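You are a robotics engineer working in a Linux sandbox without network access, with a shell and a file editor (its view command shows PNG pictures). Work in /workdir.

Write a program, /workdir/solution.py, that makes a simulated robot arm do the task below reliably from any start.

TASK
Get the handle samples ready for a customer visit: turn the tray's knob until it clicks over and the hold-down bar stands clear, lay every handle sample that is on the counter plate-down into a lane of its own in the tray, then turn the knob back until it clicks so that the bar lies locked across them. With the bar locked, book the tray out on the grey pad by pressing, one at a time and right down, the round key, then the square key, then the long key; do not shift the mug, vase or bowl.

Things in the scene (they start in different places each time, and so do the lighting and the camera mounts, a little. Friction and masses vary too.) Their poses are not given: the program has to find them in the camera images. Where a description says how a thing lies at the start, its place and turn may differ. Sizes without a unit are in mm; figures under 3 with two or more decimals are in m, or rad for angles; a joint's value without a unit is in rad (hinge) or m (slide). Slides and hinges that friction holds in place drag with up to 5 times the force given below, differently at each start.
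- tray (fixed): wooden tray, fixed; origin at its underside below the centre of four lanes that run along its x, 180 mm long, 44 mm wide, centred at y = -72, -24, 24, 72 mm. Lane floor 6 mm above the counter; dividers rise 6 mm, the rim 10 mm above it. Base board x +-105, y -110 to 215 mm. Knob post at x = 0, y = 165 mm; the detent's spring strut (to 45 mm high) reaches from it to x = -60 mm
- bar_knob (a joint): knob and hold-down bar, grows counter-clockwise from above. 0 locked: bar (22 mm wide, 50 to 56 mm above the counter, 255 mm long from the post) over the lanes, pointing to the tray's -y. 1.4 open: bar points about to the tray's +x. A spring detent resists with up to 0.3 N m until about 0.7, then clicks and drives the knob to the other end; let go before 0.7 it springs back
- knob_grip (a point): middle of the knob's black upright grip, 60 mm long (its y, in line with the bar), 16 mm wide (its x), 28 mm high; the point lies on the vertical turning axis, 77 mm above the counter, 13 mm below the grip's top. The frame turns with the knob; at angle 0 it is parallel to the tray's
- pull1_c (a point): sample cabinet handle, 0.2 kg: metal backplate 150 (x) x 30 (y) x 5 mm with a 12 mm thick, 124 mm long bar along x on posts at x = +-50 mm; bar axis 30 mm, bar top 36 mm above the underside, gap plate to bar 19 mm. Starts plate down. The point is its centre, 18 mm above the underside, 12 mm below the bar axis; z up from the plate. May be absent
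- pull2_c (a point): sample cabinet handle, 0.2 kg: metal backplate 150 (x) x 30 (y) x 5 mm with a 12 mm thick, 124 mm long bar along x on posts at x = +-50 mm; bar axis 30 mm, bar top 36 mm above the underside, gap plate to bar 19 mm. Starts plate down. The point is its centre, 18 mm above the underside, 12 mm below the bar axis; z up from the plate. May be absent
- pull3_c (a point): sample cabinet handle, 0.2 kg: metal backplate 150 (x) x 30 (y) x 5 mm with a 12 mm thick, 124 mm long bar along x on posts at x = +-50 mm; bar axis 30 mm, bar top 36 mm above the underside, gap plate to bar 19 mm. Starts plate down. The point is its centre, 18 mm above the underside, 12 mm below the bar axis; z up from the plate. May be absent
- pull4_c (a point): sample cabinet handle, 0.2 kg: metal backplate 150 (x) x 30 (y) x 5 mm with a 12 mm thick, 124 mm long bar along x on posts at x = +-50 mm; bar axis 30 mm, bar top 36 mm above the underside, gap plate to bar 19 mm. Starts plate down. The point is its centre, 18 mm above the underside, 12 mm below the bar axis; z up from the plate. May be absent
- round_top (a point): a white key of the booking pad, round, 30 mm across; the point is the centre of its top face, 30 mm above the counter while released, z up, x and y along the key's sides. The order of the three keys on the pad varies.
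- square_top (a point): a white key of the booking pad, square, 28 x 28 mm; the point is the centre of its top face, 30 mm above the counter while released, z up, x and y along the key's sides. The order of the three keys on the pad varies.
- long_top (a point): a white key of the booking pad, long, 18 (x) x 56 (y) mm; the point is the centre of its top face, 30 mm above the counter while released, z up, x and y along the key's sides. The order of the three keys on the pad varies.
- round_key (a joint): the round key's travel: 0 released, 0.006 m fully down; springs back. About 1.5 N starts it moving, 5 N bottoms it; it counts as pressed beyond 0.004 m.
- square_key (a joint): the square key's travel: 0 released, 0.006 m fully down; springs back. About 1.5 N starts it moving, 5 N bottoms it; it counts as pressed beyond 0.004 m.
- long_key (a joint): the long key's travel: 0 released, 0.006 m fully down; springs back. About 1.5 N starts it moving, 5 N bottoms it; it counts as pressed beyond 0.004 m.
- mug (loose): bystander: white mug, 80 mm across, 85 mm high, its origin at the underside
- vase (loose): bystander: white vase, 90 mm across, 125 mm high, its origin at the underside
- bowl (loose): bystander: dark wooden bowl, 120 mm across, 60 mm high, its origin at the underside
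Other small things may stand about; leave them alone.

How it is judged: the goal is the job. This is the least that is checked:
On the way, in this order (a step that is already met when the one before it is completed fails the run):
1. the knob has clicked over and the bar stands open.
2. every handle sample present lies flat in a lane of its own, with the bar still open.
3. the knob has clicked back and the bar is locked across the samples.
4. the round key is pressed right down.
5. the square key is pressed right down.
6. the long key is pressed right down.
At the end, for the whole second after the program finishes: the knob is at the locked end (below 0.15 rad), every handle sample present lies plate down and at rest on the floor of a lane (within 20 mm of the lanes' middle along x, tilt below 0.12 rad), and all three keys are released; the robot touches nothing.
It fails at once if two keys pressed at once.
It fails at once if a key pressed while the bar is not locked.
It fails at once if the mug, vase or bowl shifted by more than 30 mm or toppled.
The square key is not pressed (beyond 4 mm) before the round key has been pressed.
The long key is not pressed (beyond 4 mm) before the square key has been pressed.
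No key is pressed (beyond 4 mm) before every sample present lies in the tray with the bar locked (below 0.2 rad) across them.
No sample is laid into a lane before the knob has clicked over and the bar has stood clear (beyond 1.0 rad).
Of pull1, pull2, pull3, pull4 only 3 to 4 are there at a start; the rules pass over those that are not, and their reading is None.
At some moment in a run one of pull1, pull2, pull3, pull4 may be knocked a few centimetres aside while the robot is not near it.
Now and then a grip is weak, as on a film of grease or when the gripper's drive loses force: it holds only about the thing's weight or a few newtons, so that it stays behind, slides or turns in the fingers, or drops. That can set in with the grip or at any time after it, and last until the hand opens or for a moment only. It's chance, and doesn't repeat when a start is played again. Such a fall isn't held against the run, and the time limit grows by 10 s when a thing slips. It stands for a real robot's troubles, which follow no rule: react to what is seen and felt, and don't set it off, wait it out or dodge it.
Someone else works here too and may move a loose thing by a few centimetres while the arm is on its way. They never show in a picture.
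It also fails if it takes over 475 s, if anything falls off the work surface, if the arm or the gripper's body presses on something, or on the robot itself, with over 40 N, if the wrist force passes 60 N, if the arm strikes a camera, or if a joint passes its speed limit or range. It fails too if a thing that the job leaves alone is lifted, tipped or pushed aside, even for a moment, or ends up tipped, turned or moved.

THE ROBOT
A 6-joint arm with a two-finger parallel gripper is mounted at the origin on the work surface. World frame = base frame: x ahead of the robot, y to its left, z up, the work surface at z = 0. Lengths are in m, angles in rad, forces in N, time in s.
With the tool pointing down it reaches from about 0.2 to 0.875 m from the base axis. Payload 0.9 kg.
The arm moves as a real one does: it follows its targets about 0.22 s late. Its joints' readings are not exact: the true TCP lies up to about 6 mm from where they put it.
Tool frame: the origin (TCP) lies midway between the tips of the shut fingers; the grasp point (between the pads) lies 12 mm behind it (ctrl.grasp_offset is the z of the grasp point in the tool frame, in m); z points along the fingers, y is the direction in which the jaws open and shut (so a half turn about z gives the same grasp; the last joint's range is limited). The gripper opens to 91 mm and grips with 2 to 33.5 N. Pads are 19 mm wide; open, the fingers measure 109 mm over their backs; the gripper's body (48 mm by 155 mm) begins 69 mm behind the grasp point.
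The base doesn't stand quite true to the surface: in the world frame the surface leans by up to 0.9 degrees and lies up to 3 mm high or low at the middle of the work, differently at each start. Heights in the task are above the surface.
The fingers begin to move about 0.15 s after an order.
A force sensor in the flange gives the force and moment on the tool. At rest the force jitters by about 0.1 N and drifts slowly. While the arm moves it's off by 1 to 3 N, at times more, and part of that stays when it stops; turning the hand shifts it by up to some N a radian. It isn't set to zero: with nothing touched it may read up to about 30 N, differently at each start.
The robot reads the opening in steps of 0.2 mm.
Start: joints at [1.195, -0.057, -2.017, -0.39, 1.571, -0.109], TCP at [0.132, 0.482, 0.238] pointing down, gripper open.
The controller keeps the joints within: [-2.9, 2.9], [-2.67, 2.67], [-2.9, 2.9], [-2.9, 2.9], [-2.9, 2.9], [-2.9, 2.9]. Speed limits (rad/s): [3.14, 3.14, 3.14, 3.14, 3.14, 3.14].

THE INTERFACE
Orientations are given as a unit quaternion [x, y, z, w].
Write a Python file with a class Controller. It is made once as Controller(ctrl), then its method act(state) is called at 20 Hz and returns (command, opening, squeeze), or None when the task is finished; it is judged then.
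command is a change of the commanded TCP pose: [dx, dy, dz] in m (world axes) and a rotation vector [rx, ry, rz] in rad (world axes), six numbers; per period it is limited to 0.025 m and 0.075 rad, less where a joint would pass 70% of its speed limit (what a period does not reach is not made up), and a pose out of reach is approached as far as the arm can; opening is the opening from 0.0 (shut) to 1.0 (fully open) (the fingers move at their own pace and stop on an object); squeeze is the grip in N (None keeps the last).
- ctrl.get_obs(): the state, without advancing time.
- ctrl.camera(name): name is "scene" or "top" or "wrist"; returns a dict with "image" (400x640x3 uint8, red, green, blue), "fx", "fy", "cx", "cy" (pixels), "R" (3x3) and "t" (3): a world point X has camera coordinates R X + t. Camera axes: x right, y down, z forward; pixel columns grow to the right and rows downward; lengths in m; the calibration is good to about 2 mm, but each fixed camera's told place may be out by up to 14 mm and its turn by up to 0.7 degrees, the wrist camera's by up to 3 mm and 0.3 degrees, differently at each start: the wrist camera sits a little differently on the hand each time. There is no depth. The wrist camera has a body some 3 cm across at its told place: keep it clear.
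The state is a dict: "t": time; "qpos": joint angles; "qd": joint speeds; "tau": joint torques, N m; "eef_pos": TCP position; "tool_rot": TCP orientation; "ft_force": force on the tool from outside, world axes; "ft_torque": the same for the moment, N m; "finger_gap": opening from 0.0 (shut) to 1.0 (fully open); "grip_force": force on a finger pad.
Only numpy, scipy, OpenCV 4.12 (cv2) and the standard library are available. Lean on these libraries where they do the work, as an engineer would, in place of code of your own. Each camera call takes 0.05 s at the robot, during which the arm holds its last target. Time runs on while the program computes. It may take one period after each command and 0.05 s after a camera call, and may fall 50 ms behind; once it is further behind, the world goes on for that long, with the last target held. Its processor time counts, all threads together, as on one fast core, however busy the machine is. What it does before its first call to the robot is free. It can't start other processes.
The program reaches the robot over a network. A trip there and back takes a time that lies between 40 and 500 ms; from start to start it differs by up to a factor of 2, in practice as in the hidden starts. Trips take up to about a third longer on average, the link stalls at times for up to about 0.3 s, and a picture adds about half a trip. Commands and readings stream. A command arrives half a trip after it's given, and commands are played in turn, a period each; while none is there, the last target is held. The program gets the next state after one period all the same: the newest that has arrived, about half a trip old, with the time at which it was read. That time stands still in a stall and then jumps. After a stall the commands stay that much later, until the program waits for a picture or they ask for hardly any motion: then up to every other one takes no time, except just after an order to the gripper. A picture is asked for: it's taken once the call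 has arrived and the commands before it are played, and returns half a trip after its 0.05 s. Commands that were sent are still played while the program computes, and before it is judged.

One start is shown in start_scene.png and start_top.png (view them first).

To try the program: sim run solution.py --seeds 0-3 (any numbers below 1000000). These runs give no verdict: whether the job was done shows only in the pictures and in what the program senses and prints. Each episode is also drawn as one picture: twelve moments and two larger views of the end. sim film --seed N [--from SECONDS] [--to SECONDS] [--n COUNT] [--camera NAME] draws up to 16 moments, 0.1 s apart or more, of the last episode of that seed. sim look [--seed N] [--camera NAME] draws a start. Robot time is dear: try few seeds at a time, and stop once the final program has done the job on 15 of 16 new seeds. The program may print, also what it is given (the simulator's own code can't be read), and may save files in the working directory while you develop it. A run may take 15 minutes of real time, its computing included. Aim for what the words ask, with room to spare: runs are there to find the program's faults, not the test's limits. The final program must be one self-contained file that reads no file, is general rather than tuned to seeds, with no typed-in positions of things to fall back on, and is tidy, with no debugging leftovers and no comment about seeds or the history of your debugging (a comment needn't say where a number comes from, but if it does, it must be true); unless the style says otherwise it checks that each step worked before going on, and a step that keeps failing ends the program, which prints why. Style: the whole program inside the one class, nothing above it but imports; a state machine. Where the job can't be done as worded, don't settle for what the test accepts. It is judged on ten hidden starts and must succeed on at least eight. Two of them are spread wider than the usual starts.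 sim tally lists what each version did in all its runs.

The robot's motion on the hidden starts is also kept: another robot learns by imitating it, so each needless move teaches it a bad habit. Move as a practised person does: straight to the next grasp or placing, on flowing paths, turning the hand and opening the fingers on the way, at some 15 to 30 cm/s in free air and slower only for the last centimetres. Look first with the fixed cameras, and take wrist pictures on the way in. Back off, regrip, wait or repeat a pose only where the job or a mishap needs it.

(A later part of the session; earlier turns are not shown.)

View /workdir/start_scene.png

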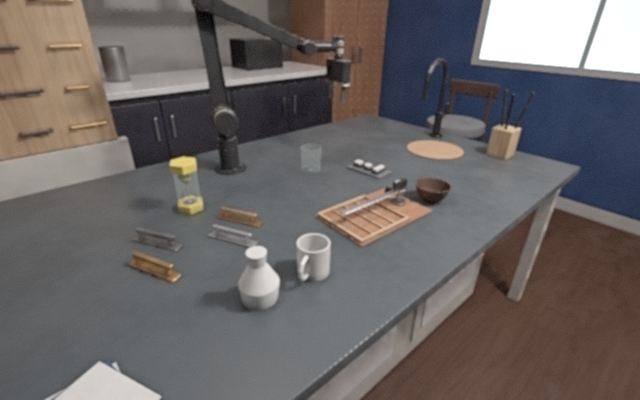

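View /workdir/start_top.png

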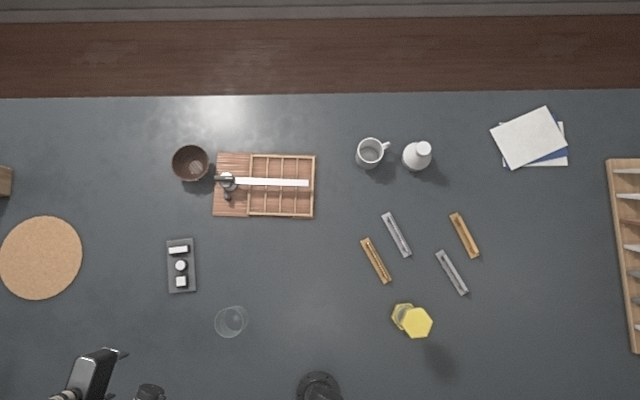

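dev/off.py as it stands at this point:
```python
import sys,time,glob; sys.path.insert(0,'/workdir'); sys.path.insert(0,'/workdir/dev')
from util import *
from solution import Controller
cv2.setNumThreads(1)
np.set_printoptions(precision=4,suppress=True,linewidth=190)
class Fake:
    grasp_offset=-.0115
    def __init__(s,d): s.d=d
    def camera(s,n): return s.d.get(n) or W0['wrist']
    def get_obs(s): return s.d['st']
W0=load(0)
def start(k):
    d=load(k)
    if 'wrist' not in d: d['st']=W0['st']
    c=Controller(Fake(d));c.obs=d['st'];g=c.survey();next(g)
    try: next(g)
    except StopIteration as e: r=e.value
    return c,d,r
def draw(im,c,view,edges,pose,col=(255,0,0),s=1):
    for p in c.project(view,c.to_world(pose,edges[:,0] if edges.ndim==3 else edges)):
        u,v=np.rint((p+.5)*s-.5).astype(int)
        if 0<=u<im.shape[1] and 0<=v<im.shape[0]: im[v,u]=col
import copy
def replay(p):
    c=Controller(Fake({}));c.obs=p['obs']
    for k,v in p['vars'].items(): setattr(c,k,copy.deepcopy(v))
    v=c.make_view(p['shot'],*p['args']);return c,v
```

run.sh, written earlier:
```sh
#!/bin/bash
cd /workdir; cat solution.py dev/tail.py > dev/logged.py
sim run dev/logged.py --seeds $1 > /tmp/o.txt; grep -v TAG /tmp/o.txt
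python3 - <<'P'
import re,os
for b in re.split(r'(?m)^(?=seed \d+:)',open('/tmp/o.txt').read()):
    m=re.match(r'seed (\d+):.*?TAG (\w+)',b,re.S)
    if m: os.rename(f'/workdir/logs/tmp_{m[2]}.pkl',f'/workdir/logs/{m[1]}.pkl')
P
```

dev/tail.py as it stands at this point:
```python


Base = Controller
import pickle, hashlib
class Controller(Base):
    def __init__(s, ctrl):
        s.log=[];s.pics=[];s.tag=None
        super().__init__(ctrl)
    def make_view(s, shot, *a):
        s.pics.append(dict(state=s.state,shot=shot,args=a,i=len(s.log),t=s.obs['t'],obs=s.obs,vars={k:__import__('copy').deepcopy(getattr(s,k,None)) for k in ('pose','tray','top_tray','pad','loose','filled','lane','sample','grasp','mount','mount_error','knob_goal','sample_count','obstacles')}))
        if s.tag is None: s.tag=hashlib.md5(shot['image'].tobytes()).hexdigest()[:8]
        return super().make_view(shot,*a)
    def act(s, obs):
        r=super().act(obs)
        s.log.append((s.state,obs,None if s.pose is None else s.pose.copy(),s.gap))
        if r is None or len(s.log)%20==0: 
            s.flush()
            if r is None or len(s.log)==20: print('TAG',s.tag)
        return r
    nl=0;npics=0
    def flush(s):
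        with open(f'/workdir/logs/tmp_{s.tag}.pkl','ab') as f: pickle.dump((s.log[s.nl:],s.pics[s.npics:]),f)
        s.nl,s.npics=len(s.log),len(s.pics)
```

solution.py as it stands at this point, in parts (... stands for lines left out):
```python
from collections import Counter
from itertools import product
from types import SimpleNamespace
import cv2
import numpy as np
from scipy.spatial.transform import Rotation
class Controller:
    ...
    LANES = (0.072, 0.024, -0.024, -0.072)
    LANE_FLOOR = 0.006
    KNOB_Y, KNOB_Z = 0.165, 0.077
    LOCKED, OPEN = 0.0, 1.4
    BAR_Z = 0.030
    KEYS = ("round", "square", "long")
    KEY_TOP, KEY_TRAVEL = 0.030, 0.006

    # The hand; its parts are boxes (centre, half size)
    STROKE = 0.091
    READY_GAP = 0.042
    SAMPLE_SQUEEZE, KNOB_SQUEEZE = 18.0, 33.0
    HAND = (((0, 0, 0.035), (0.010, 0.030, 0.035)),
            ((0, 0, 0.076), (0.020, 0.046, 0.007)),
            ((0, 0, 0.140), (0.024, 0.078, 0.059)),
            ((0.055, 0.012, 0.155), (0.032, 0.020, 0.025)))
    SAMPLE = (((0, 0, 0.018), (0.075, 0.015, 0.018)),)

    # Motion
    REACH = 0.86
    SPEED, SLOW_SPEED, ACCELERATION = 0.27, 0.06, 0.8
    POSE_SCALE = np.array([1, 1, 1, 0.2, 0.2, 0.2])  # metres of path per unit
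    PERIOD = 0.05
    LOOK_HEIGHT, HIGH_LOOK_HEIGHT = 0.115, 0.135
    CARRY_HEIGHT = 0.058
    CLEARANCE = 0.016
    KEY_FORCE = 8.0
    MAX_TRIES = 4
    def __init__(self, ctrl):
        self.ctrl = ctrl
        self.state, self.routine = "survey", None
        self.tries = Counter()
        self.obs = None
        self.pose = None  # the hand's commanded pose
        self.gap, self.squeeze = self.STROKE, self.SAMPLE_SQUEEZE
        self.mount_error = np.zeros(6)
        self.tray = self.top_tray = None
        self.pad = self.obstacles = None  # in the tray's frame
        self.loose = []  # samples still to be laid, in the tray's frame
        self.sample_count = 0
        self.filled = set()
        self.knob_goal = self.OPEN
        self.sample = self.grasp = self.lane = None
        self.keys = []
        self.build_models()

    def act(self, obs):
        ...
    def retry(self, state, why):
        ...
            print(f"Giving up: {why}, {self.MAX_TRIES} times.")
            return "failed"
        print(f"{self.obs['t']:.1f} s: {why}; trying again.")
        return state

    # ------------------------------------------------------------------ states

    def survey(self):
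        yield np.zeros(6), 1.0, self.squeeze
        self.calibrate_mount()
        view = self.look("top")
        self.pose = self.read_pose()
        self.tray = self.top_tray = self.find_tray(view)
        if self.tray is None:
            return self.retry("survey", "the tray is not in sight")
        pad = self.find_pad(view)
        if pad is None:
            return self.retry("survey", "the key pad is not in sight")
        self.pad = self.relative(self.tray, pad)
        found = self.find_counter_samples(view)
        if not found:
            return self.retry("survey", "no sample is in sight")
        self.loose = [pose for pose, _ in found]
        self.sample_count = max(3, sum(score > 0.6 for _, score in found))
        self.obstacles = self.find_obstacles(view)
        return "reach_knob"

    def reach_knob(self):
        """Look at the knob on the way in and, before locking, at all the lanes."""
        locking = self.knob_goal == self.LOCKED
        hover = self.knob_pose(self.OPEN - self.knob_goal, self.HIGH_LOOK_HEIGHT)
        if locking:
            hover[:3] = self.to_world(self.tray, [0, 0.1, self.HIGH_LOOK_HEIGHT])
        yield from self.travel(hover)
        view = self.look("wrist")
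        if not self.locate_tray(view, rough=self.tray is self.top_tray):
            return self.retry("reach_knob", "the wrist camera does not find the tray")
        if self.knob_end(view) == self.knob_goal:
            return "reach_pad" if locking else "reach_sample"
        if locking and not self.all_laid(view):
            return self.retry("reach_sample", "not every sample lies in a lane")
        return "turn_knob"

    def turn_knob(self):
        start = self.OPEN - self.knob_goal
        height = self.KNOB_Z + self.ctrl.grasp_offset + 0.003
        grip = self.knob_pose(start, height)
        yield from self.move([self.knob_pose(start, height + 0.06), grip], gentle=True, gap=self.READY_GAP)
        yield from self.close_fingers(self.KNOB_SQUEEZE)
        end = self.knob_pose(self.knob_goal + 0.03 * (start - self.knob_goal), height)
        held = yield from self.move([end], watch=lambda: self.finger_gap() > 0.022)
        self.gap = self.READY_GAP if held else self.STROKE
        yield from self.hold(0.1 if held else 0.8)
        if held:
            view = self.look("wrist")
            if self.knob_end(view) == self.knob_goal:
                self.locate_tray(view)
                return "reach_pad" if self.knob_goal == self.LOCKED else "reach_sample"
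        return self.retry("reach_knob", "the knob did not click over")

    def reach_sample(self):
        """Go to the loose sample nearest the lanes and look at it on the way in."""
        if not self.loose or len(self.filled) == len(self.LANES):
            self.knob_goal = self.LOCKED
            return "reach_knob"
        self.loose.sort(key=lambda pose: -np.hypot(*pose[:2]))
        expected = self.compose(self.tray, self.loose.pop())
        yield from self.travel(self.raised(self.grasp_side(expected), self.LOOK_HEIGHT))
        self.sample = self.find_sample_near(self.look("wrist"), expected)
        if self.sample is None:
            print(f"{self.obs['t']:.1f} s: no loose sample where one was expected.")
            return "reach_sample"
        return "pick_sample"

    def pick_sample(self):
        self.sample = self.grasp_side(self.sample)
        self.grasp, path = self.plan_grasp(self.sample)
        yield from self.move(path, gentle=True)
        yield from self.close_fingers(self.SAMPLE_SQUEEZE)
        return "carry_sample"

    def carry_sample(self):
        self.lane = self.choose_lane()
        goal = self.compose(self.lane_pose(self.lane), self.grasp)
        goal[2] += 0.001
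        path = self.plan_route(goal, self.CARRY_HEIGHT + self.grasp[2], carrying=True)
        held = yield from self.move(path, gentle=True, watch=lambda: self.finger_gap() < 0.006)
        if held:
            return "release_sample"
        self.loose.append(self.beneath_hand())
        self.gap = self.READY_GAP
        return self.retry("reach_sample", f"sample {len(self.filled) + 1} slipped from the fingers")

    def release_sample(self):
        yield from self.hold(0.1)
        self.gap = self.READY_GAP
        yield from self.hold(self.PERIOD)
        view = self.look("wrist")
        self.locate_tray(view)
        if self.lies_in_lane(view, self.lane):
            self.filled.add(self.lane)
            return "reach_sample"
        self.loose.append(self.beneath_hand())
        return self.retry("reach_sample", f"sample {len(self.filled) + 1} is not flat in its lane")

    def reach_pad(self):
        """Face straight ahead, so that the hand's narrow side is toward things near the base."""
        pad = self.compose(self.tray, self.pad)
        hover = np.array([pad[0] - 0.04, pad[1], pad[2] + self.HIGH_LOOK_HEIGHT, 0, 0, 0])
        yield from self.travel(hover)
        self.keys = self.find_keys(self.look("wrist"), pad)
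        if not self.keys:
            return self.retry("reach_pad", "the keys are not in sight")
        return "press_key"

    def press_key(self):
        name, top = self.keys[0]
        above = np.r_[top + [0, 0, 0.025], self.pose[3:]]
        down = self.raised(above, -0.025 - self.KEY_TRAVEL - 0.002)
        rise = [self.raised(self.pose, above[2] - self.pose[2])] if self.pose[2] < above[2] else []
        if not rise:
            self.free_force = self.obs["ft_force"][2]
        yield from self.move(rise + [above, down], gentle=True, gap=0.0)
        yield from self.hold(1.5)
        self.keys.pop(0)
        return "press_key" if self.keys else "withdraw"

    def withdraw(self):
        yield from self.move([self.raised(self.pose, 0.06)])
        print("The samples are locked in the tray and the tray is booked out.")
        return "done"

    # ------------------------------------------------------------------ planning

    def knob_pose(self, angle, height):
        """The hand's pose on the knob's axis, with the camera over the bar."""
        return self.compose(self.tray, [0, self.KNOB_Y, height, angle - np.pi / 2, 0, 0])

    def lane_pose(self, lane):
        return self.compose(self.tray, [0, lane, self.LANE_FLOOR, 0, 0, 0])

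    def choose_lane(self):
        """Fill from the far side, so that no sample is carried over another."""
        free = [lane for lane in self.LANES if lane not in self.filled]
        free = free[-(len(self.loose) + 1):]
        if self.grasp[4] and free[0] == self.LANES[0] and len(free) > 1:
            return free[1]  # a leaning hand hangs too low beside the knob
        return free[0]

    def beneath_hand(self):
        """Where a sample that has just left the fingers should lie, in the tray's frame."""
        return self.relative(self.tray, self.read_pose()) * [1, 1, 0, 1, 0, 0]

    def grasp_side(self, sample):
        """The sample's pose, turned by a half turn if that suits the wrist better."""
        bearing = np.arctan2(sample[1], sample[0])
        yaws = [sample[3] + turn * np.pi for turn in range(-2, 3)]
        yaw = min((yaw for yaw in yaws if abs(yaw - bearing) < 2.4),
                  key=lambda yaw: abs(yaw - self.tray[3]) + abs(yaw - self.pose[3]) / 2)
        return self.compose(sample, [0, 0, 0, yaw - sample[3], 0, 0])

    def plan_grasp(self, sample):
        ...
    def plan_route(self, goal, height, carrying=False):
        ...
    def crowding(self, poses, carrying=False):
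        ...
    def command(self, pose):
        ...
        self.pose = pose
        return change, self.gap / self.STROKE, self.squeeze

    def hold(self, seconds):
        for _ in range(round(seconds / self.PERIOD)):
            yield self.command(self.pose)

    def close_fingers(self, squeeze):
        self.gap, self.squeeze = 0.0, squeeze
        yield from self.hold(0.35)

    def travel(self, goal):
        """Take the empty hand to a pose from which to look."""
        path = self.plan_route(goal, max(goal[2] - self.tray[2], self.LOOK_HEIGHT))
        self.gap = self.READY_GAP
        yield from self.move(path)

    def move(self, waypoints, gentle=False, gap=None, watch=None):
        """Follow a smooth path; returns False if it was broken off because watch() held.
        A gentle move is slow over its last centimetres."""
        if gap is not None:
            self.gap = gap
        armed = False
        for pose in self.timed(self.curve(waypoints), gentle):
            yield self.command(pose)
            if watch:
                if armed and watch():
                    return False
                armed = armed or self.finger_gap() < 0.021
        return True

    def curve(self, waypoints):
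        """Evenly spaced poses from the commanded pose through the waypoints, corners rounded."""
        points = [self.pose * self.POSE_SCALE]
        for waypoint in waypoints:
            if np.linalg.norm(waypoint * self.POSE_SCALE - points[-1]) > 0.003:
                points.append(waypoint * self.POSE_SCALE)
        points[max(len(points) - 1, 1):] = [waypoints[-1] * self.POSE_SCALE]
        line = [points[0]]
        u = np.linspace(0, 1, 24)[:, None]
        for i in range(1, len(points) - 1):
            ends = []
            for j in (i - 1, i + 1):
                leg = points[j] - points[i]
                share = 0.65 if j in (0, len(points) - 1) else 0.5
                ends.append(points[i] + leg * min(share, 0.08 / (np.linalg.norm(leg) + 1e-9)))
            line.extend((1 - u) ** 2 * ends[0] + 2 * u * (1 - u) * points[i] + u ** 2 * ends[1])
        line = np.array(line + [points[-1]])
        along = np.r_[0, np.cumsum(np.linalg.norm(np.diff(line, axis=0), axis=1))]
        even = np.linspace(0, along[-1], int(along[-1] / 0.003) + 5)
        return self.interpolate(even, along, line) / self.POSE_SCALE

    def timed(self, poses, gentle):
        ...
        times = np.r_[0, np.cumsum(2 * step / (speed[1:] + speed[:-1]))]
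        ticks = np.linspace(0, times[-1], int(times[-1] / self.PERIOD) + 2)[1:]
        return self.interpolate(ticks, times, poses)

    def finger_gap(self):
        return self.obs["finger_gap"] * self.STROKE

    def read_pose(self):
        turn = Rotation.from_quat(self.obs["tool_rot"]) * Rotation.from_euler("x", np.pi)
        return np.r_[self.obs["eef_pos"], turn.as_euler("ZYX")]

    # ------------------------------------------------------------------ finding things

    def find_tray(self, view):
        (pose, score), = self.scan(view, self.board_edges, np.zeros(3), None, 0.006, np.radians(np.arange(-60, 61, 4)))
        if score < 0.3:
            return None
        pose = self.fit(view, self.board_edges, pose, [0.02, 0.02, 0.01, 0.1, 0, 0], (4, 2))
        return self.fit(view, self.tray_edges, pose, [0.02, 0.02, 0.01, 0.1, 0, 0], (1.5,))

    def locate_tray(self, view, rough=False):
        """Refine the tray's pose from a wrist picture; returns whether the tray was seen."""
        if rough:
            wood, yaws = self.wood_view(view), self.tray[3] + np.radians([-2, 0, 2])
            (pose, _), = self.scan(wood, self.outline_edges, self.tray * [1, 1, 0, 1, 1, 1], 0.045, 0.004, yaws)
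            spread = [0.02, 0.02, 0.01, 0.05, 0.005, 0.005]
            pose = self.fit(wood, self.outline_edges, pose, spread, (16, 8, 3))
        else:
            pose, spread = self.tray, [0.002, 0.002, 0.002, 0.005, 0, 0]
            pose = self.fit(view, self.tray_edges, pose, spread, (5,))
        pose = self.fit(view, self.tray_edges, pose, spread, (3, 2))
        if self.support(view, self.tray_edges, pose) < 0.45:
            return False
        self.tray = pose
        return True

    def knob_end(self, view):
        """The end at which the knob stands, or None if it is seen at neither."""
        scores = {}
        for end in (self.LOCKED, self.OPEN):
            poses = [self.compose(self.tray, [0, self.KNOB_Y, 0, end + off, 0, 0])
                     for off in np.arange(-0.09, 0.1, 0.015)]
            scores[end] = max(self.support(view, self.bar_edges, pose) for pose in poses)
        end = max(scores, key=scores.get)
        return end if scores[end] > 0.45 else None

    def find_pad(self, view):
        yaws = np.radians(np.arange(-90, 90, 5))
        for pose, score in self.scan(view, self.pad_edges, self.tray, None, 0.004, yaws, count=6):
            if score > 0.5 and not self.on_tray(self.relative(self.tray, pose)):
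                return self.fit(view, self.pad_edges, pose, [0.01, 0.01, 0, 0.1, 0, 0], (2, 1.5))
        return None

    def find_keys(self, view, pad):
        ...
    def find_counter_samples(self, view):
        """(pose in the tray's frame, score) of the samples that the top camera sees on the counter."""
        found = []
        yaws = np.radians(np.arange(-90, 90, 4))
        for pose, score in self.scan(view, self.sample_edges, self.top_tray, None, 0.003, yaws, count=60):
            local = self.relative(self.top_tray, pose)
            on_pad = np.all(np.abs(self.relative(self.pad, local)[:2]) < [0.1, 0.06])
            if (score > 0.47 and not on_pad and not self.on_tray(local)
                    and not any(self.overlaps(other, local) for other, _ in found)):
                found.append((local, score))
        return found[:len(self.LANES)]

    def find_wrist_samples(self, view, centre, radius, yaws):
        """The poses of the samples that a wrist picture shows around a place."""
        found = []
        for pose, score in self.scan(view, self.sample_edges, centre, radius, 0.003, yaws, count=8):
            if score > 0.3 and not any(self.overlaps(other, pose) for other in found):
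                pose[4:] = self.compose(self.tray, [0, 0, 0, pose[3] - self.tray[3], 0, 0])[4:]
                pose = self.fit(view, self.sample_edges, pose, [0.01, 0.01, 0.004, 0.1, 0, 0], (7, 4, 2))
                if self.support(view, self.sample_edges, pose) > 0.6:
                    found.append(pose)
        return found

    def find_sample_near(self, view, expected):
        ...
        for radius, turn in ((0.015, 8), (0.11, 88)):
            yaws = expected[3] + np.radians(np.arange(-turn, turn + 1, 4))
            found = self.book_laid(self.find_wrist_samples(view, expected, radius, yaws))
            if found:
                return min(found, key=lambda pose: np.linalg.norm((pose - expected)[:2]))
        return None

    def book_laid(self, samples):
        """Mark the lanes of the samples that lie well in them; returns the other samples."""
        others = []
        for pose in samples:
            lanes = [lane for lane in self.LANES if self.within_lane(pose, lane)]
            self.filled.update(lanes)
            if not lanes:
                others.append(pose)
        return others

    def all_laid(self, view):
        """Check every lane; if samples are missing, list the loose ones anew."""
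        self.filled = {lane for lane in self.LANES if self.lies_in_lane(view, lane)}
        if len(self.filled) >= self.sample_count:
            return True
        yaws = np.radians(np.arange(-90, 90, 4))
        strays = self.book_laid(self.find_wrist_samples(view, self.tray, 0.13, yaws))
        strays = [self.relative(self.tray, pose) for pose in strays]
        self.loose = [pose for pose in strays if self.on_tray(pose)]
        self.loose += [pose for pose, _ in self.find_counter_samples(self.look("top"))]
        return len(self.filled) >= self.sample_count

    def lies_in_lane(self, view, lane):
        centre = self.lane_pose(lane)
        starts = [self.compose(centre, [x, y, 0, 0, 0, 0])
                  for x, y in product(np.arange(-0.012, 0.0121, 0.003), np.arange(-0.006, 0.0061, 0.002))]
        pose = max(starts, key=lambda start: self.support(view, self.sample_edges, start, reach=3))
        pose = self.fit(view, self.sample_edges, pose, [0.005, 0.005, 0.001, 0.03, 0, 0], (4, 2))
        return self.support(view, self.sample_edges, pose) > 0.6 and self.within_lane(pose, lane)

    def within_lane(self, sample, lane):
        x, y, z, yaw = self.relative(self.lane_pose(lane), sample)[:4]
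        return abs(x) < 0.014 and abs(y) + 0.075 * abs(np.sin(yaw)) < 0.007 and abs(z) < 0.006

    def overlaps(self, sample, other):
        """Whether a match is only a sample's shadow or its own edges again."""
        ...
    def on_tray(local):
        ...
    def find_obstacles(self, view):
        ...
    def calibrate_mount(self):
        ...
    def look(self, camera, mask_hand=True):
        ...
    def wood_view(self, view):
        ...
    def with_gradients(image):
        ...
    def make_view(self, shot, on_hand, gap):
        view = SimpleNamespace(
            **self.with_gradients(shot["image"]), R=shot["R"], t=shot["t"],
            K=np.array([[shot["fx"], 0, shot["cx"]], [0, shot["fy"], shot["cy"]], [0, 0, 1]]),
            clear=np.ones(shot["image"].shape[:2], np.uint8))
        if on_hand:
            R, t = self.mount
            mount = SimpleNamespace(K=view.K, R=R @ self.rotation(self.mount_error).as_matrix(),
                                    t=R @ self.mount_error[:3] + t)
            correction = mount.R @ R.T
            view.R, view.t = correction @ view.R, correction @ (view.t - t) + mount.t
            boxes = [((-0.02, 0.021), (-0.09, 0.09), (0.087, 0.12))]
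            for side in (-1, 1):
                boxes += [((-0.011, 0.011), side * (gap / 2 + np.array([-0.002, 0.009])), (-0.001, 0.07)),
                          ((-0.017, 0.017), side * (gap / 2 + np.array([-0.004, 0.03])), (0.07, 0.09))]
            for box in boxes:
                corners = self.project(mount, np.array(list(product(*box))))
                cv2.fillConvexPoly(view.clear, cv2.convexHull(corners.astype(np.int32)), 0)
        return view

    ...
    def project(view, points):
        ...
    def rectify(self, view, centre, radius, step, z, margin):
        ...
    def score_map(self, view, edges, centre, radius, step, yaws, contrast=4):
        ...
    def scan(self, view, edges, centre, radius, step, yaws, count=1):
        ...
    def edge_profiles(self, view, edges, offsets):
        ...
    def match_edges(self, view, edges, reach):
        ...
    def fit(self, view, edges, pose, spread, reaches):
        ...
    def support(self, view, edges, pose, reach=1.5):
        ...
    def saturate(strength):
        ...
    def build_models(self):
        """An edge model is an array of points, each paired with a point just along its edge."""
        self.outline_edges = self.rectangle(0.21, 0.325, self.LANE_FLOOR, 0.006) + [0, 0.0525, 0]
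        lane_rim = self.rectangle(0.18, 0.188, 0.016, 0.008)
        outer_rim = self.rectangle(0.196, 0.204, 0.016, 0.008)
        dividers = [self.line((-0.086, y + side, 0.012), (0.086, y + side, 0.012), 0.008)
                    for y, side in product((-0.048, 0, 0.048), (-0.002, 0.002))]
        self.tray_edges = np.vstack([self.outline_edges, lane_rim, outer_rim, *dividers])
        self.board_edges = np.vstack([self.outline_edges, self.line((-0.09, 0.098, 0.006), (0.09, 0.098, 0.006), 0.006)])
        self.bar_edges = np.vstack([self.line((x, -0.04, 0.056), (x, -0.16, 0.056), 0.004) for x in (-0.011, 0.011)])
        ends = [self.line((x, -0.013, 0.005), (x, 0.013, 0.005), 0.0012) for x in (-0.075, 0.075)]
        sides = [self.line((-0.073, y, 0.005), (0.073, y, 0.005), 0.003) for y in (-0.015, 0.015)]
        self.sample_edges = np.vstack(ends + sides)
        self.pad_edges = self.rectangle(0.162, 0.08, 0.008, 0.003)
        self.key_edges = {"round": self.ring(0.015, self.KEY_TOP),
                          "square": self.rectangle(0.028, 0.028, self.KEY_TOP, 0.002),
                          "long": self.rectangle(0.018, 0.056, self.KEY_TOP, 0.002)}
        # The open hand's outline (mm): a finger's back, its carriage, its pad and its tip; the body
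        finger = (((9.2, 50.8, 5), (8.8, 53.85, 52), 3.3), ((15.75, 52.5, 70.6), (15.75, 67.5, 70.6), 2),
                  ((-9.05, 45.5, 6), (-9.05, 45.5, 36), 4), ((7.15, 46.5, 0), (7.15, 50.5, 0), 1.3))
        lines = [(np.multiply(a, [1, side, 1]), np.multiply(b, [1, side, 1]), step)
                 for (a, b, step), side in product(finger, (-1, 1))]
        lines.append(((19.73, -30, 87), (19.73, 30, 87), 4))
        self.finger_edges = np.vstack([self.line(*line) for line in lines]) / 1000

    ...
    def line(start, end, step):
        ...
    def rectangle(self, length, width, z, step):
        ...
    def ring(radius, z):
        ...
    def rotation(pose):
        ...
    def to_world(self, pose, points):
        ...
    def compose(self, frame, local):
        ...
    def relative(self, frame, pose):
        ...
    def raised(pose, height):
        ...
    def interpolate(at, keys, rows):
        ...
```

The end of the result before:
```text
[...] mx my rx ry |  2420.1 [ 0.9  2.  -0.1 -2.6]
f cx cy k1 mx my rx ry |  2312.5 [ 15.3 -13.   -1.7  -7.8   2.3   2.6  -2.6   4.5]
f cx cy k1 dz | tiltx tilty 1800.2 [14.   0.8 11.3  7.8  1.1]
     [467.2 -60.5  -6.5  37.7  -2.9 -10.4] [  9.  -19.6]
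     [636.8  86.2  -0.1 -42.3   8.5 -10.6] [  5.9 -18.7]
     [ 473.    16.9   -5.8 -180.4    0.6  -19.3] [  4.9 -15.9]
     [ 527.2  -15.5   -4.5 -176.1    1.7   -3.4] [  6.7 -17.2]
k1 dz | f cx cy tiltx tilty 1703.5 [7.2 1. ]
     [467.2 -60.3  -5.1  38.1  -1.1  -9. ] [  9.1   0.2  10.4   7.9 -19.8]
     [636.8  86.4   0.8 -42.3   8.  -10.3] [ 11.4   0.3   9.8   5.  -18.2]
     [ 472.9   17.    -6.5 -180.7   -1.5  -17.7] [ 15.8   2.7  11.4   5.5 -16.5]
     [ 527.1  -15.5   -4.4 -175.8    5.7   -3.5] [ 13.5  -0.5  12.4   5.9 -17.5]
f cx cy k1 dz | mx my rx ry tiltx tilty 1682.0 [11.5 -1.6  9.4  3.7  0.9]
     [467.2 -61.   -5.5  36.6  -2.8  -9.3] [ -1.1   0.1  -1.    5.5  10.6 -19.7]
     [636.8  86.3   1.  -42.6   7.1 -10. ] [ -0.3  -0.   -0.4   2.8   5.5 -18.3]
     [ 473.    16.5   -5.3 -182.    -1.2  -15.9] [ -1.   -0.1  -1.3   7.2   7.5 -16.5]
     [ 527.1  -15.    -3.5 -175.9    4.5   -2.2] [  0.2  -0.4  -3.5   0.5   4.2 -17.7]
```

```bash
cd /workdir/dev; cat > t_ba5.py <<'E'
from off import *
from scipy.optimize import least_squares
from scipy.spatial.transform import Rotation as Ro
O=pickle.load(open('../data/cal.pkl','rb'));S=sorted({o[0] for o in O});c=Controller(Fake({}))
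first={k:np.mean([o[5] for o in O if o[0]==k],0) for k in S}
names='f cx cy k1 mx my mz rx ry rz sag side dz'.split()
def res(x,mask,ms):
    g=x[:13]*mask;out=[]
    for k,i,R,t,Km,q,E,tg,n,w,o,pose in O:
        if i%2==0: continue
        j=S.index(k);y=x[13+19*j:13+19*j+19];h=g+y[6:]*ms
        P=c.to_world(first[k]+y[:6],E+np.outer(E[:,2]>.007,[0,0,1])*h[12]);C=o['eef_pos'];r=np.r_[C[:2],0]/np.hypot(*C[:2])
        P=Ro.from_rotvec(-h[10]*np.cross([0,0,1],r)+h[11]*r).apply(P-C)+C
        X=Ro.from_rotvec(h[7:10]).apply(P@R.T+t)+h[4:7];u=X[:,:2]/X[:,2:];u=u*(1+h[3]*(u**2).sum(1,keepdims=True))
        uv=u*Km[0,0]*(1+h[0])+Km[:2,2]+h[1:3]*371;out.append(w*np.arcsinh(2*((uv-tg)*n).sum(1))/2)
    return np.concatenate(out)
def M(s): return np.array([n in s.split() for n in names])*1.
for a,b in(('cy sag',''),('f cy sag',''),('f cy k1 sag',''),('rx sag',''),('my sag',''),('f cx cy sag side rz',''),('f cy','sag side'),('f cy sag','rx ry')):
    ma,mb=M(a),M(b);act=np.r_[ma,np.tile(np.r_[np.ones(6),mb],len(S))]>0
    def f(z):
        x=np.zeros(len(act));x[act]=z;return res(x,ma,mb)
    s=least_squares(f,np.zeros(act.sum()),x_scale=.005,max_nfev=30);x=np.zeros(len(act));x[act]=s.x
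    print(a,'|',b,round(s.cost,1),np.round(x[:13][ma>0]*1e3,1))
    if b or a=='cy sag':
        for j,k in enumerate(S):y=x[13+19*j:32+19*j];print('    ',np.round((first[k]+y[:6])*1e3,1),np.round(y[6:][mb>0]*1e3,1))
E
OMP_NUM_THREADS=1 python3 t_ba5.py
```

```text
cy sag |  1875.0 [ 6.8 17.7]
     [470.4 -58.1  -2.3  37.6  -1.8  -0.5] []
     [639.8  87.3   4.4 -42.9   8.9  -7.9] []
     [ 475.4   17.9   -1.2 -179.9    4.1  -18.9] []
     [ 529.6  -13.9    0.2 -176.4    5.2    2.6] []
f cy sag |  1854.9 [ 6.6  8.5 17.9]
f cy k1 sag |  1841.7 [ 5.7  8.7  5.8 18.1]
rx sag |  1884.2 [-6.2 17.4]
my sag |  1916.9 [ 1.8 15.1]
f cx cy sag side rz |  1639.4 [ 3.6  1.6  8.2 -6.9 13.4 -1.2]
f cy | sag side 1783.0 [2.3 7.5]
     [470.  -57.8  -3.1  38.1   0.7   1.6] [20.5 -2. ]
     [639.7  87.9   3.2 -41.9  11.7  -2.6] [17.8 -5.5]
     [ 475.6   18.7   -2.4 -180.     2.1  -11.2] [14.3 -5.8]
     [ 529.5  -13.5   -0.7 -176.     6.9    5.2] [18.7 -3. ]
f cy sag | rx ry 1727.2 [ 6.   5.5 17.8]
     [470.3 -58.   -3.9  37.5  -3.6  -0.9] [-2.5 -0. ]
     [639.7  87.4   3.  -42.9   8.1  -7.2] [-2.   0.5]
     [ 475.4   18.3   -3.1 -181.2   -0.4  -13.7] [-2.3  2.6]
     [ 529.7  -14.    -1.4 -176.4    5.     2.5] [-3.5 -0.5]
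```

```bash
cd /workdir; python3 - <<'E'
s=open('solution.py').read()
def between(a,b,new):
    global s
    i=s.index(a);j=s.index(b,i);s=s[:i]+new+s[j:]
between("    def survey(self):","    # ------------------------------------------------------------------ planning",'''    def survey(self):
        yield np.array([0, 0, 0.0002, 0, 0, 0]), 1.0, self.squeeze  # lets the arm settle on its target
        view = self.look("top")
        self.top_tray = self.find_tray(view)
        if self.top_tray is None:
            return self.retry("survey", "the tray is not in sight")
        self.tray = self.top_tray * [1, 1, 0, 1, 1, 1]
        self.pad = self.find_pad(view)
        if self.pad is None:
            return self.retry("survey", "the key pad is not in sight")
        found = self.find_counter_samples(view)
        if not found:
            return self.retry("survey", "no sample is in sight")
        self.loose = [pose for pose, _ in found]
        self.sample_count = max(3, sum(score > 0.6 for _, score in found))
        self.obstacles = self.find_obstacles(view)
        self.calibrate_mount()
        self.pose = self.read_pose()
        return "reach_knob"

    def reach_knob(self):
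        """Look at the knob on the way in."""
        yield from self.travel(self.compose(self.tray, [0, self.KNOB_Y, self.HIGH_LOOK_HEIGHT, -np.pi / 2, 0, 0]))
        view = self.look("wrist")
        if not self.locate_knob(view):
            return self.retry("reach_knob", "the wrist camera does not find the knob")
        return "reach_sample" if self.knob_end(view) == self.OPEN else "open_knob"

    def open_knob(self):
        if (yield from self.turn_knob(self.LOCKED, self.OPEN)):
            return "reach_sample"
        return self.retry("reach_knob", "the knob did not click open")

    def reach_sample(self):
        """Go to the loose sample nearest the lanes and look at it on the way in."""
        if not self.loose or len(self.filled) == len(self.LANES):
            return "check_lanes"
        self.loose.sort(key=lambda pose: -np.hypot(*pose[:2]))
        expected = self.compose(self.tray, self.loose.pop())
        yield from self.travel(self.raised(self.grasp_side(expected), self.LOOK_HEIGHT))
        self.sample = self.find_sample_near(self.look("wrist"), expected)
        if self.sample is None:
            print(f"{self.obs['t']:.1f} s: no loose sample where one was expected.")
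            return "reach_sample"
        return "pick_sample"

    def pick_sample(self):
        self.grasp, path = self.plan_grasp(self.grasp_side(self.sample))
        yield from self.move(path, gentle=True)
        yield from self.close_fingers(self.SAMPLE_SQUEEZE)
        return "lay_sample"

    def lay_sample(self):
        """Carry the sample to its lane and set it down. The first time, look at the lanes on the way in."""
        lane = self.choose_lane()
        height = self.CARRY_HEIGHT + self.grasp[2]
        goal = self.release_pose(lane)
        path = self.plan_route(goal, height, carrying=True)
        if not self.lanes_seen:
            if not (yield from self.move(path[:-1], watch=self.hand_is_empty)):
                return self.sample_lost()
            view = self.look("wrist")
            self.lanes_seen = self.locate_lanes(view)
            path = [self.raised(self.release_pose(lane), 0.04), self.release_pose(lane)]
        if not (yield from self.move(path, gentle=True, watch=self.hand_is_empty)):
            return self.sample_lost()
        self.gap = self.READY_GAP
        yield from self.hold(0.2)
        yield from self.wait_until(lambda: self.hand_is_empty() or self.distance_left() < 0.008)
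        if self.hand_is_empty():
            return self.sample_lost()
        self.filled.add(lane)
        return "reach_sample"

    def sample_lost(self):
        self.loose.append(self.relative(self.tray, self.read_pose()) * [1, 1, 0, 1, 0, 0])
        return self.retry("reach_sample", f"sample {len(self.filled) + 1} slipped from the fingers")

    def check_lanes(self):
        """On the way to the knob, see that every sample lies flat in a lane."""
        yield from self.travel(self.compose(self.tray, [0, 0, self.HIGH_LOOK_HEIGHT, self.OPEN - np.pi / 2, 0, 0]))
        view = self.look("wrist")
        self.locate_lanes(view)
        if self.knob_end(view) == self.LOCKED:
            return "reach_pad"
        if self.all_laid(view):
            return "lock_knob"
        return self.retry("reach_sample", "not every sample lies in a lane")

    def lock_knob(self):
        if (yield from self.turn_knob(self.OPEN, self.LOCKED)):
            return "reach_pad"
        return self.retry("check_lanes", "the knob did not click shut")

    def turn_knob(self, start, end):
        """Returns whether the knob's grip was still flat between the fingers well past the click."""
        grip = np.r_[self.knob + [0, 0, self.ctrl.grasp_offset + 0.003], self.tray[3] + start - np.pi / 2, 0, 0]
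        yield from self.move([self.raised(grip, 0.06), grip], gentle=True)
        yield from self.close_fingers(self.KNOB_SQUEEZE)
        yield from self.move([grip + [0, 0, 0, 0.97 * (end - start), 0, 0]])
        turned = yield from self.wait_until(lambda: abs(self.read_pose()[3] - self.pose[3]) < 0.35)
        held = turned and 0.013 < self.finger_gap() < 0.021
        self.gap = self.READY_GAP if held else self.STROKE
        yield from self.hold(0.15 if held else 0.7)
        yield from self.hold(0 if held else 0)
        return held

    def reach_pad(self):
        """Face straight ahead, so that the hand's narrow side is toward things near the base."""
        pad = self.compose(self.tray, self.pad)
        hover = np.array([pad[0] - 0.04, pad[1], pad[2] + self.HIGH_LOOK_HEIGHT, 0, 0, 0])
        yield from self.travel(hover)
        self.keys = self.find_keys(self.look("wrist"), pad)
        if not self.keys:
            return self.retry("reach_pad", "the keys are not in sight")
        return "press_key"

    def press_key(self):
        name, top = self.keys[0]
        above = np.r_[top + [0, 0, 0.025], self.pose[3:]]
        down = self.raised(above, -0.025 + 0.004)
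        rise = [self.raised(self.pose, above[2] - self.pose[2])] if self.pose[2] < above[2] else []
        if not rise:
            self.free_force = self.obs["ft_force"][2]
        self.gap = 0.0
        yield from self.move(rise + [above, down], gentle=True)
        print(name, top)
        while self.obs["ft_force"][2] - self.free_force < 9:
            yield self.command(self.raised(self.pose, -0.0002))
        self.keys.pop(0)
        return "press_key" if self.keys else "withdraw"

    def withdraw(self):
        yield from self.move([self.raised(self.pose, 0.06)])
        print("The samples are locked in the tray and the tray is booked out.")
        return "done"

''')
s=s.replace("        yield from self.hold(0 if held else 0)\n","")
between("    def knob_pose(","    def lane_pose(","")
between("    def beneath_hand(","    def grasp_side(",'''    def release_pose(self, lane):
        return self.raised(self.compose(self.lane_pose(lane), self.grasp), 0.001)

''')
between("    def move(self","    def curve(",'''    def move(self, waypoints, gentle=False, watch=lambda: False):
        """Follow a smooth path; returns False if it was broken off because watch() held.
        A gentle move is slow over its last centimetres."""
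        for pose in self.timed(self.curve(waypoints), gentle):
            yield self.command(pose)
            if watch():
                return False
        return True

''')
s=s.replace('''    def close_fingers(''','''    def wait_until(self, condition):
        """Hold until the delayed readings meet a condition; returns False if they never do."""
        for _ in range(round(2.0 / self.PERIOD)):
            if condition():
                return True
            yield self.command(self.pose)
        return False

    def close_fingers(''')
s=s.replace('''        self.gap = self.READY_GAP
        yield from self.move(path)
''','''        self.gap = max(self.gap, self.READY_GAP)
        yield from self.move(path)
        self.gap = self.READY_GAP
''')
s=s.replace('''    def read_pose(self):''','''    def hand_is_empty(self):
        return self.finger_gap() < 0.006

    def distance_left(self):
        return np.linalg.norm(self.obs["eef_pos"] - self.pose[:3])

    def read_pose(self):''')
between("    def locate_tray(","    def knob_end(",'''    def locate_knob(self, view):
        """Find the tray and the knob's axis in a wrist picture; returns whether they were seen."""
        wood, yaws = self.wood_view(view), self.tray[3] + np.radians([-2, 0, 2])
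        (pose, _), = self.scan(wood, self.outline_edges, self.tray, 0.045, 0.004, yaws)
        pose = self.fit(wood, self.outline_edges, pose, [0.02, 0.02, 0.01, 0.05, 0.005, 0.005], (16, 8, 3))
        spread = [0.005, 0.005, 0.005, 0.01, 0.02, 0.02]
        pose = self.fit(view, self.tray_edges, pose, spread, (3,))
        if self.support(view, self.tray_edges, pose) < 0.4:
            return False
        self.tray = pose * [1, 1, 1, 1, 0, 0]
        end = self.knob_end(view)
        if end is None:
            return False
        knob_edges = self.to_world(np.array([0, self.KNOB_Y, 0, end, 0, 0]), np.vstack([self.bar_edges, self.grip_edges]))
        pose = self.fit(view, np.vstack([self.tray_edges, knob_edges]), pose, spread, (6, 4, 2))
        self.tray, self.knob = pose * [1, 1, 1, 1, 0, 0], self.to_world(pose, [0, self.KNOB_Y, self.KNOB_Z])
        return True

    def locate_lanes(self, view):
        """Refine the tray's pose from a wrist picture of its lanes; returns whether they were seen."""
        (pose, _), = self.scan(view, self.lane_edges, self.tray, 0.009, 0.0015, [self.tray[3]])
        pose = self.fit(view, self.tray_edges, pose, [0.005, 0.005, 0.003, 0.01, 0.01, 0.01], (5, 3, 2))
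        if self.support(view, self.tray_edges, pose) < 0.4:
            return False
        self.tray = pose * [1, 1, 1, 1, 0, 0]
        return True

''')
s=s.replace('''            poses = [self.compose(self.tray, [0, self.KNOB_Y, 0, end + off, 0, 0])
                     for off in np.arange(-0.09, 0.1, 0.015)]
            scores[end] = max(self.support(view, self.bar_edges, pose) for pose in poses)
''','''            pose = self.compose(self.tray, [0, self.KNOB_Y, 0, end, 0, 0])
            pose = self.fit(view, self.bar_edges, pose, [0.003, 0.003, 0.003, 0.02, 0, 0], (8, 4))
            scores[end] = self.support(view, self.bar_edges, pose)
''')
s=s.replace('''self.scan(view, self.pad_edges, self.tray, None, 0.004, yaws, count=6):
            if score > 0.5 and not self.on_tray(self.relative(self.tray, pose)):
                return self.fit(view, self.pad_edges, pose, [0.01, 0.01, 0, 0.1, 0, 0], (2, 1.5))
''','''self.scan(view, self.pad_edges, self.top_tray, None, 0.004, yaws, count=6):
            if score > 0.5 and not self.on_tray(self.relative(self.top_tray, pose)):
                pose = self.fit(view, self.pad_edges, pose, [0.01, 0.01, 0, 0.1, 0, 0], (2, 1.5))
                return self.relative(self.top_tray, pose)
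''')
between("    def find_wrist_samples(","    def book_laid(",'''    def find_wrist_samples(self, view, centre, radius):
        """The poses of the samples that a wrist picture shows around a place."""
        found = []
        yaws = np.radians(np.arange(-90, 90, 4))
        for pose, score in self.scan(view, self.sample_edges, centre, radius, 0.003, yaws, count=12):
            if score > 0.35 and not any(self.overlaps(other, pose) for other in found):
                pose = self.fit_sample(view, pose)
                if pose is not None:
                    found.append(pose)
        return found

    def fit_sample(self, view, pose):
        """A sample's exact pose from a rough one, or None unless its sides and both ends are there."""
        spread = [0.01, 0.01, 0.005, 0.1, 0, 0]
        pose = self.fit(view, self.plate_sides, pose, np.multiply(spread, [1, 1, 0, 1, 0, 0]), (5,))
        pose = self.fit(view, np.vstack(self.plate_ends), pose, np.multiply(spread, [1, 1, 1, 0, 0, 0]), (10, 5))
        pose = self.fit(view, np.vstack([self.plate_sides, *self.plate_ends]), pose, spread, (3, 2))
        self.dbg = [round(self.support(view, part, pose), 2) for part in (self.plate_sides, *self.plate_ends)]
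        if min(self.support(view, part, pose) for part in (self.plate_sides, *self.plate_ends)) < 0.35:
            return None
        return pose

    def find_sample_near(self, view, expected):
        """The loose sample nearest to where one is expected; any seen flat in a lane are booked as laid."""
        found = self.book_laid(self.find_wrist_samples(view, expected, 0.09))
        return min(found, key=lambda pose: np.linalg.norm((pose - expected)[:2]), default=None)

''')
s=s.replace('''        yaws = np.radians(np.arange(-90, 90, 4))
        strays = self.book_laid(self.find_wrist_samples(view, self.tray, 0.13, yaws))''','''        strays = self.book_laid(self.find_wrist_samples(view, self.tray, 0.13))''')
between("    def lies_in_lane(","    def within_lane(",'''    def lies_in_lane(self, view, lane):
        centre = self.lane_pose(lane)
        (pose, _), = self.scan(view, self.sample_edges, centre, 0.0135, 0.0015, centre[3] + np.radians([-3, 0, 3]))
        pose = self.fit_sample(view, pose)
        return pose is not None and self.within_lane(pose, lane)

''')
s=s.replace('''        self.tray_edges = np.vstack([self.outline_edges, lane_rim, outer_rim, *dividers])
''','''        self.lane_edges = np.vstack([lane_rim, outer_rim, *dividers])
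        self.tray_edges = np.vstack([self.outline_edges, self.lane_edges])
        self.grip_edges = self.rectangle(0.016, 0.06, 0.089, 0.002)
''')
between("        ends = [self.line((x, -0.013","        self.pad_edges",'''        self.plate_sides = np.vstack([self.line((-0.073, y, 0.005), (0.073, y, 0.005), 0.003) for y in (-0.015, 0.015)])
        self.plate_ends = [self.line((x, -0.014, 0.005), (x, 0.014, 0.005), 0.0013) for x in (-0.075, 0.075)]
        self.sample_edges = np.vstack([self.plate_sides, *self.plate_ends])
''')
s=s.replace('''            for box in boxes:
                corners = self.project(mount, np.array(list(product(*box))))
                cv2.fillConvexPoly(view.clear, cv2.convexHull(corners.astype(np.int32)), 0)
''','''            for box in boxes:
                corners = self.project(mount, np.array(list(product(*box))))
                cv2.fillConvexPoly(view.clear, cv2.convexHull(corners.astype(np.int32)), 0)
            view.K[1, 2] += self.WRIST_ROW_OFFSET
''')
s=s.replace("    SAMPLE_SQUEEZE, KNOB_SQUEEZE = 18.0, 33.0\n","    SAMPLE_SQUEEZE, KNOB_SQUEEZE = 13.0, 30.0\n    WRIST_ROW_OFFSET = 2.6  # pixels by which the wrist camera shows things lower than its calibration says\n")
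s=s.replace("        self.knob_goal = self.OPEN\n        self.sample = self.grasp = self.lane = None\n","        self.lanes_seen = False\n        self.knob = self.sample = self.grasp = None\n")
open('solution.py','w').write(s)
E
sed -i "s/'knob_goal',/'knob',/" dev/tail.py
cd dev; cat > t_k.py <<'E'
from off import *
for k in(3,6,11,15):
    L,P=readlog(f'c{k}')
    for i,p in enumerate(P[2:8]):
        c,v=replay(p);t=time.process_time();ok=c.locate_knob(v);print(k,i,ok,c.knob*1e3,c.tray[:4]*1e3,round(time.process_time()-t,3))
    for i in(9,11):
        c2,v=replay(P[2+i]);c,v0=replay(P[2]);c.locate_knob(v0);print('  lanes',c.locate_lanes(v),c.tray[:4]*1e3,c.knob_end(v))
E
python3 t_k.py| sed 's/\(\.[0-9]\)[0-9]\{2,3\}/\1/g'; cd ..; dev/run.sh 3,6,11,119
```

```text
3 0 True [464.5 108.5  74.1] [473.4 -57.0  -1.1  40.0] 0.0
3 1 True [464.3 108.3  74.1] [473.1 -57.1  -1.2  39.7] 0.0
3 2 True [464.8 107.9  73.8 ] [473.9 -57.3   -1.8   41.4 ] 0.0
3 3 True [465.14   108.0   73.7] [474.0 -57.2  -2.1  40.6] 0.0
3 4 True [464.7 107.8  74.2] [473.9 -57.2  -1.9  41.6] 0.0
3 5 True [467.7 109.4  71.9] [474.0 -56.2  -3.1  40.0] 0.0
  lanes True [471.9 -62.4   -3.4  40.7] 0.0
  lanes True [472.5  -58.0  -1.6  36.6] 0.0
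6 0 True [650.1 253.6  80.1] [643.0  88.3   4.0 -41.3] 0.0
6 1 True [649.8 253.5  79.8] [643.0  88.2   3.7 -40.4] 0.0
6 2 True [650.2 253.1  79.7] [643.2   87.8   3.6 -41.3] 0.0
6 3 True [650.4 253.1  79.7] [643.3  87.9   3.6 -42.2] 0.0
6 4 True [649.6 253.1  79.8] [643.0  87.9   3.7 -40.9] 0.0
6 5 True [648.5 255.8  76.4] [642.9  88.6   4.5 -40.5] 0.0
  lanes True [641.5  90.9   2.5 -43.4] 0.0
  lanes True [642.1  87.6   4.0 -43.4] 0.0
11 0 True [507.4 185.1  71.3] [ 477.8   20.2    0.1 -183.6] 0.0
11 1 True [506.1  182.8  73.4] [ 477.6    19.3   -1.5 -179.0 ] 0.0
11 2 True [506.6 184.5  69.1 ] [ 477.2   21.4   -6.2 -179.0] 0.0
11 3 True [506.6 183.1  71.8] [ 477.2   19.9   -3.2 -184.8] 0.0
11 4 True [506.4 182.5  71.8] [ 479.3   19.0   -3.4 -172.4] 0.0
11 5 True [507.2 183.1  72.0] [ 478.4   19.2    -1.76   -178.0] 0.0
  lanes True [ 477.7   21.6   -3.2 -180.8] 0.0
  lanes True [ 478.0   18.2   -0.8 -182.0] 0.0
15 0 True [560.9 149.1  76.9] [ 533.3  -13.5   -0.0 -176.5] 0.0
15 1 True [560.2 149.4  77.3 ] [ 532.7  -12.8   -0.4 -175.2] 0.0
15 2 True [560.8 149.3  78.1] [ 533.3  -13.0    0.6 -174.8] 0.0
15 3 True [561.0 149.2  76.8] [ 533.6  -13.1   -0.5 -174.7] 0.0
15 4 True [560.1 149.2  76.0] [ 533.5  -13.1   -1.9  -167.5] 0.0
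15 5 True [559.8  148.9  77.5] [ 532.5   -13.1   -0.6 -173.0] 0.0
  lanes True [ 532.1  -10.3   -3.8  -174.9] 0.0
  lanes True [ 531.5  -14.0    0.3 -177.0 ] 0.0
seed 3: ran (56.09 s, 2.09 s of it while the program computed)
  peaks (forces smoothed over 0.04 s; joint_speed as a share of its limit): {'wrist_N': 15.08, 'joint_speed': 0.47}; upsets: ['pull1 was moved 25 mm at 10.7 s']
  printed:
    33.5 s: not every sample lies in a lane; trying again.
    43.0 s: sample 4 slipped from the fingers; trying again.
    46.5 s: sample 4 slipped from the fingers; trying again.
    50.9 s: sample 4 slipped from the fingers; trying again.
    Giving up: sample 4 slipped from the fingers, 4 times.
seed 6: ran (117.37 s, 4.51 s of it while the program computed)
  peaks (forces smoothed over 0.04 s; joint_speed as a share of its limit): {'wrist_N': 48.45, 'joint_speed': 0.47}; upsets: ['pull1 knocked at 19.1 s']
  printed:
    43.0 s: not every sample lies in a lane; trying again.
    56.8 s: not every sample lies in a lane; trying again.
    60.5 s: sample 1 slipped from the fingers; trying again.
    78.0 s: sample 4 slipped from the fingers; trying again.
    85.9 s: not every sample lies in a lane; trying again.
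    104.0 s: sample 4 slipped from the fingers; trying again.
    108.3 s: sample 4 slipped from the fingers; trying again.
    Giving up: not every sample lies in a lane, 4 times.
seed 11: ran (68.0 s, 3.88 s of it while the program computed)
  peaks (forces smoothed over 0.04 s; joint_speed as a share of its limit): {'wrist_N': 18.53, 'joint_speed': 0.45}; upsets: ['pull4 knocked at 25.8 s']
  printed:
    34.1 s: not every sample lies in a lane; trying again.
    36.4 s: no loose sample where one was expected.
    38.9 s: no loose sample where one was expected.
    41.6 s: no loose sample where one was expected.
    44.4 s: not every sample lies in a lane; trying again.
    46.1 s: no loose sample where one was expected.
    47.9 s: no loose sample where one was expected.
    50.7 s: no loose sample where one was expected.
    53.4 s: not every sample lies in a lane; trying again.
    60.5 s: no loose sample where one was expected.
    63.2 s: no loose sample where one was expected.
    Giving up: not every sample lies in a lane, 4 times.
seed 119: stopped at 102.86 s: the force at the wrist passed 60 N (102.86 s, 4.05 s of it while the program computed)
  peaks (forces smoothed over 0.04 s; joint_speed as a share of its limit): {'wrist_N': 62.31, 'joint_speed': 0.46}; upsets: ['pull1 was moved 27 mm at 12.5 s', 'pull3 knocked at 36.5 s']
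  printed:
    44.7 s: not every sample lies in a lane; trying again.
    46.7 s: no loose sample where one was expected.
    56.0 s: no loose sample where one was expected.
    58.7 s: no loose sample where one was expected.
    60.6 s: no loose sample where one was expected.
    64.0 s: no loose sample where one was expected.
    67.7 s: not every sample lies in a lane; trying again.
    75.0 s: no loose sample where one was expected.
    77.9 s: no loose sample where one was expected.
    79.5 s: no loose sample where one was expected.
    83.2 s: no loose sample where one was expected.
    87.1 s: not every sample lies in a lane; trying again.
    92.6 s: sample 2 slipped from the fingers; trying again.
    96.4 s: sample 2 slipped from the fingers; trying again.
seed 3 drawn, picture: /workdir/pics/film_152_3.png
seed 6 drawn, picture: /workdir/pics/film_152_6.png
seed 11 drawn, picture: /workdir/pics/film_152_11.png
seed 119 drawn, picture: /workdir/pics/film_152_119.png
4 run
```

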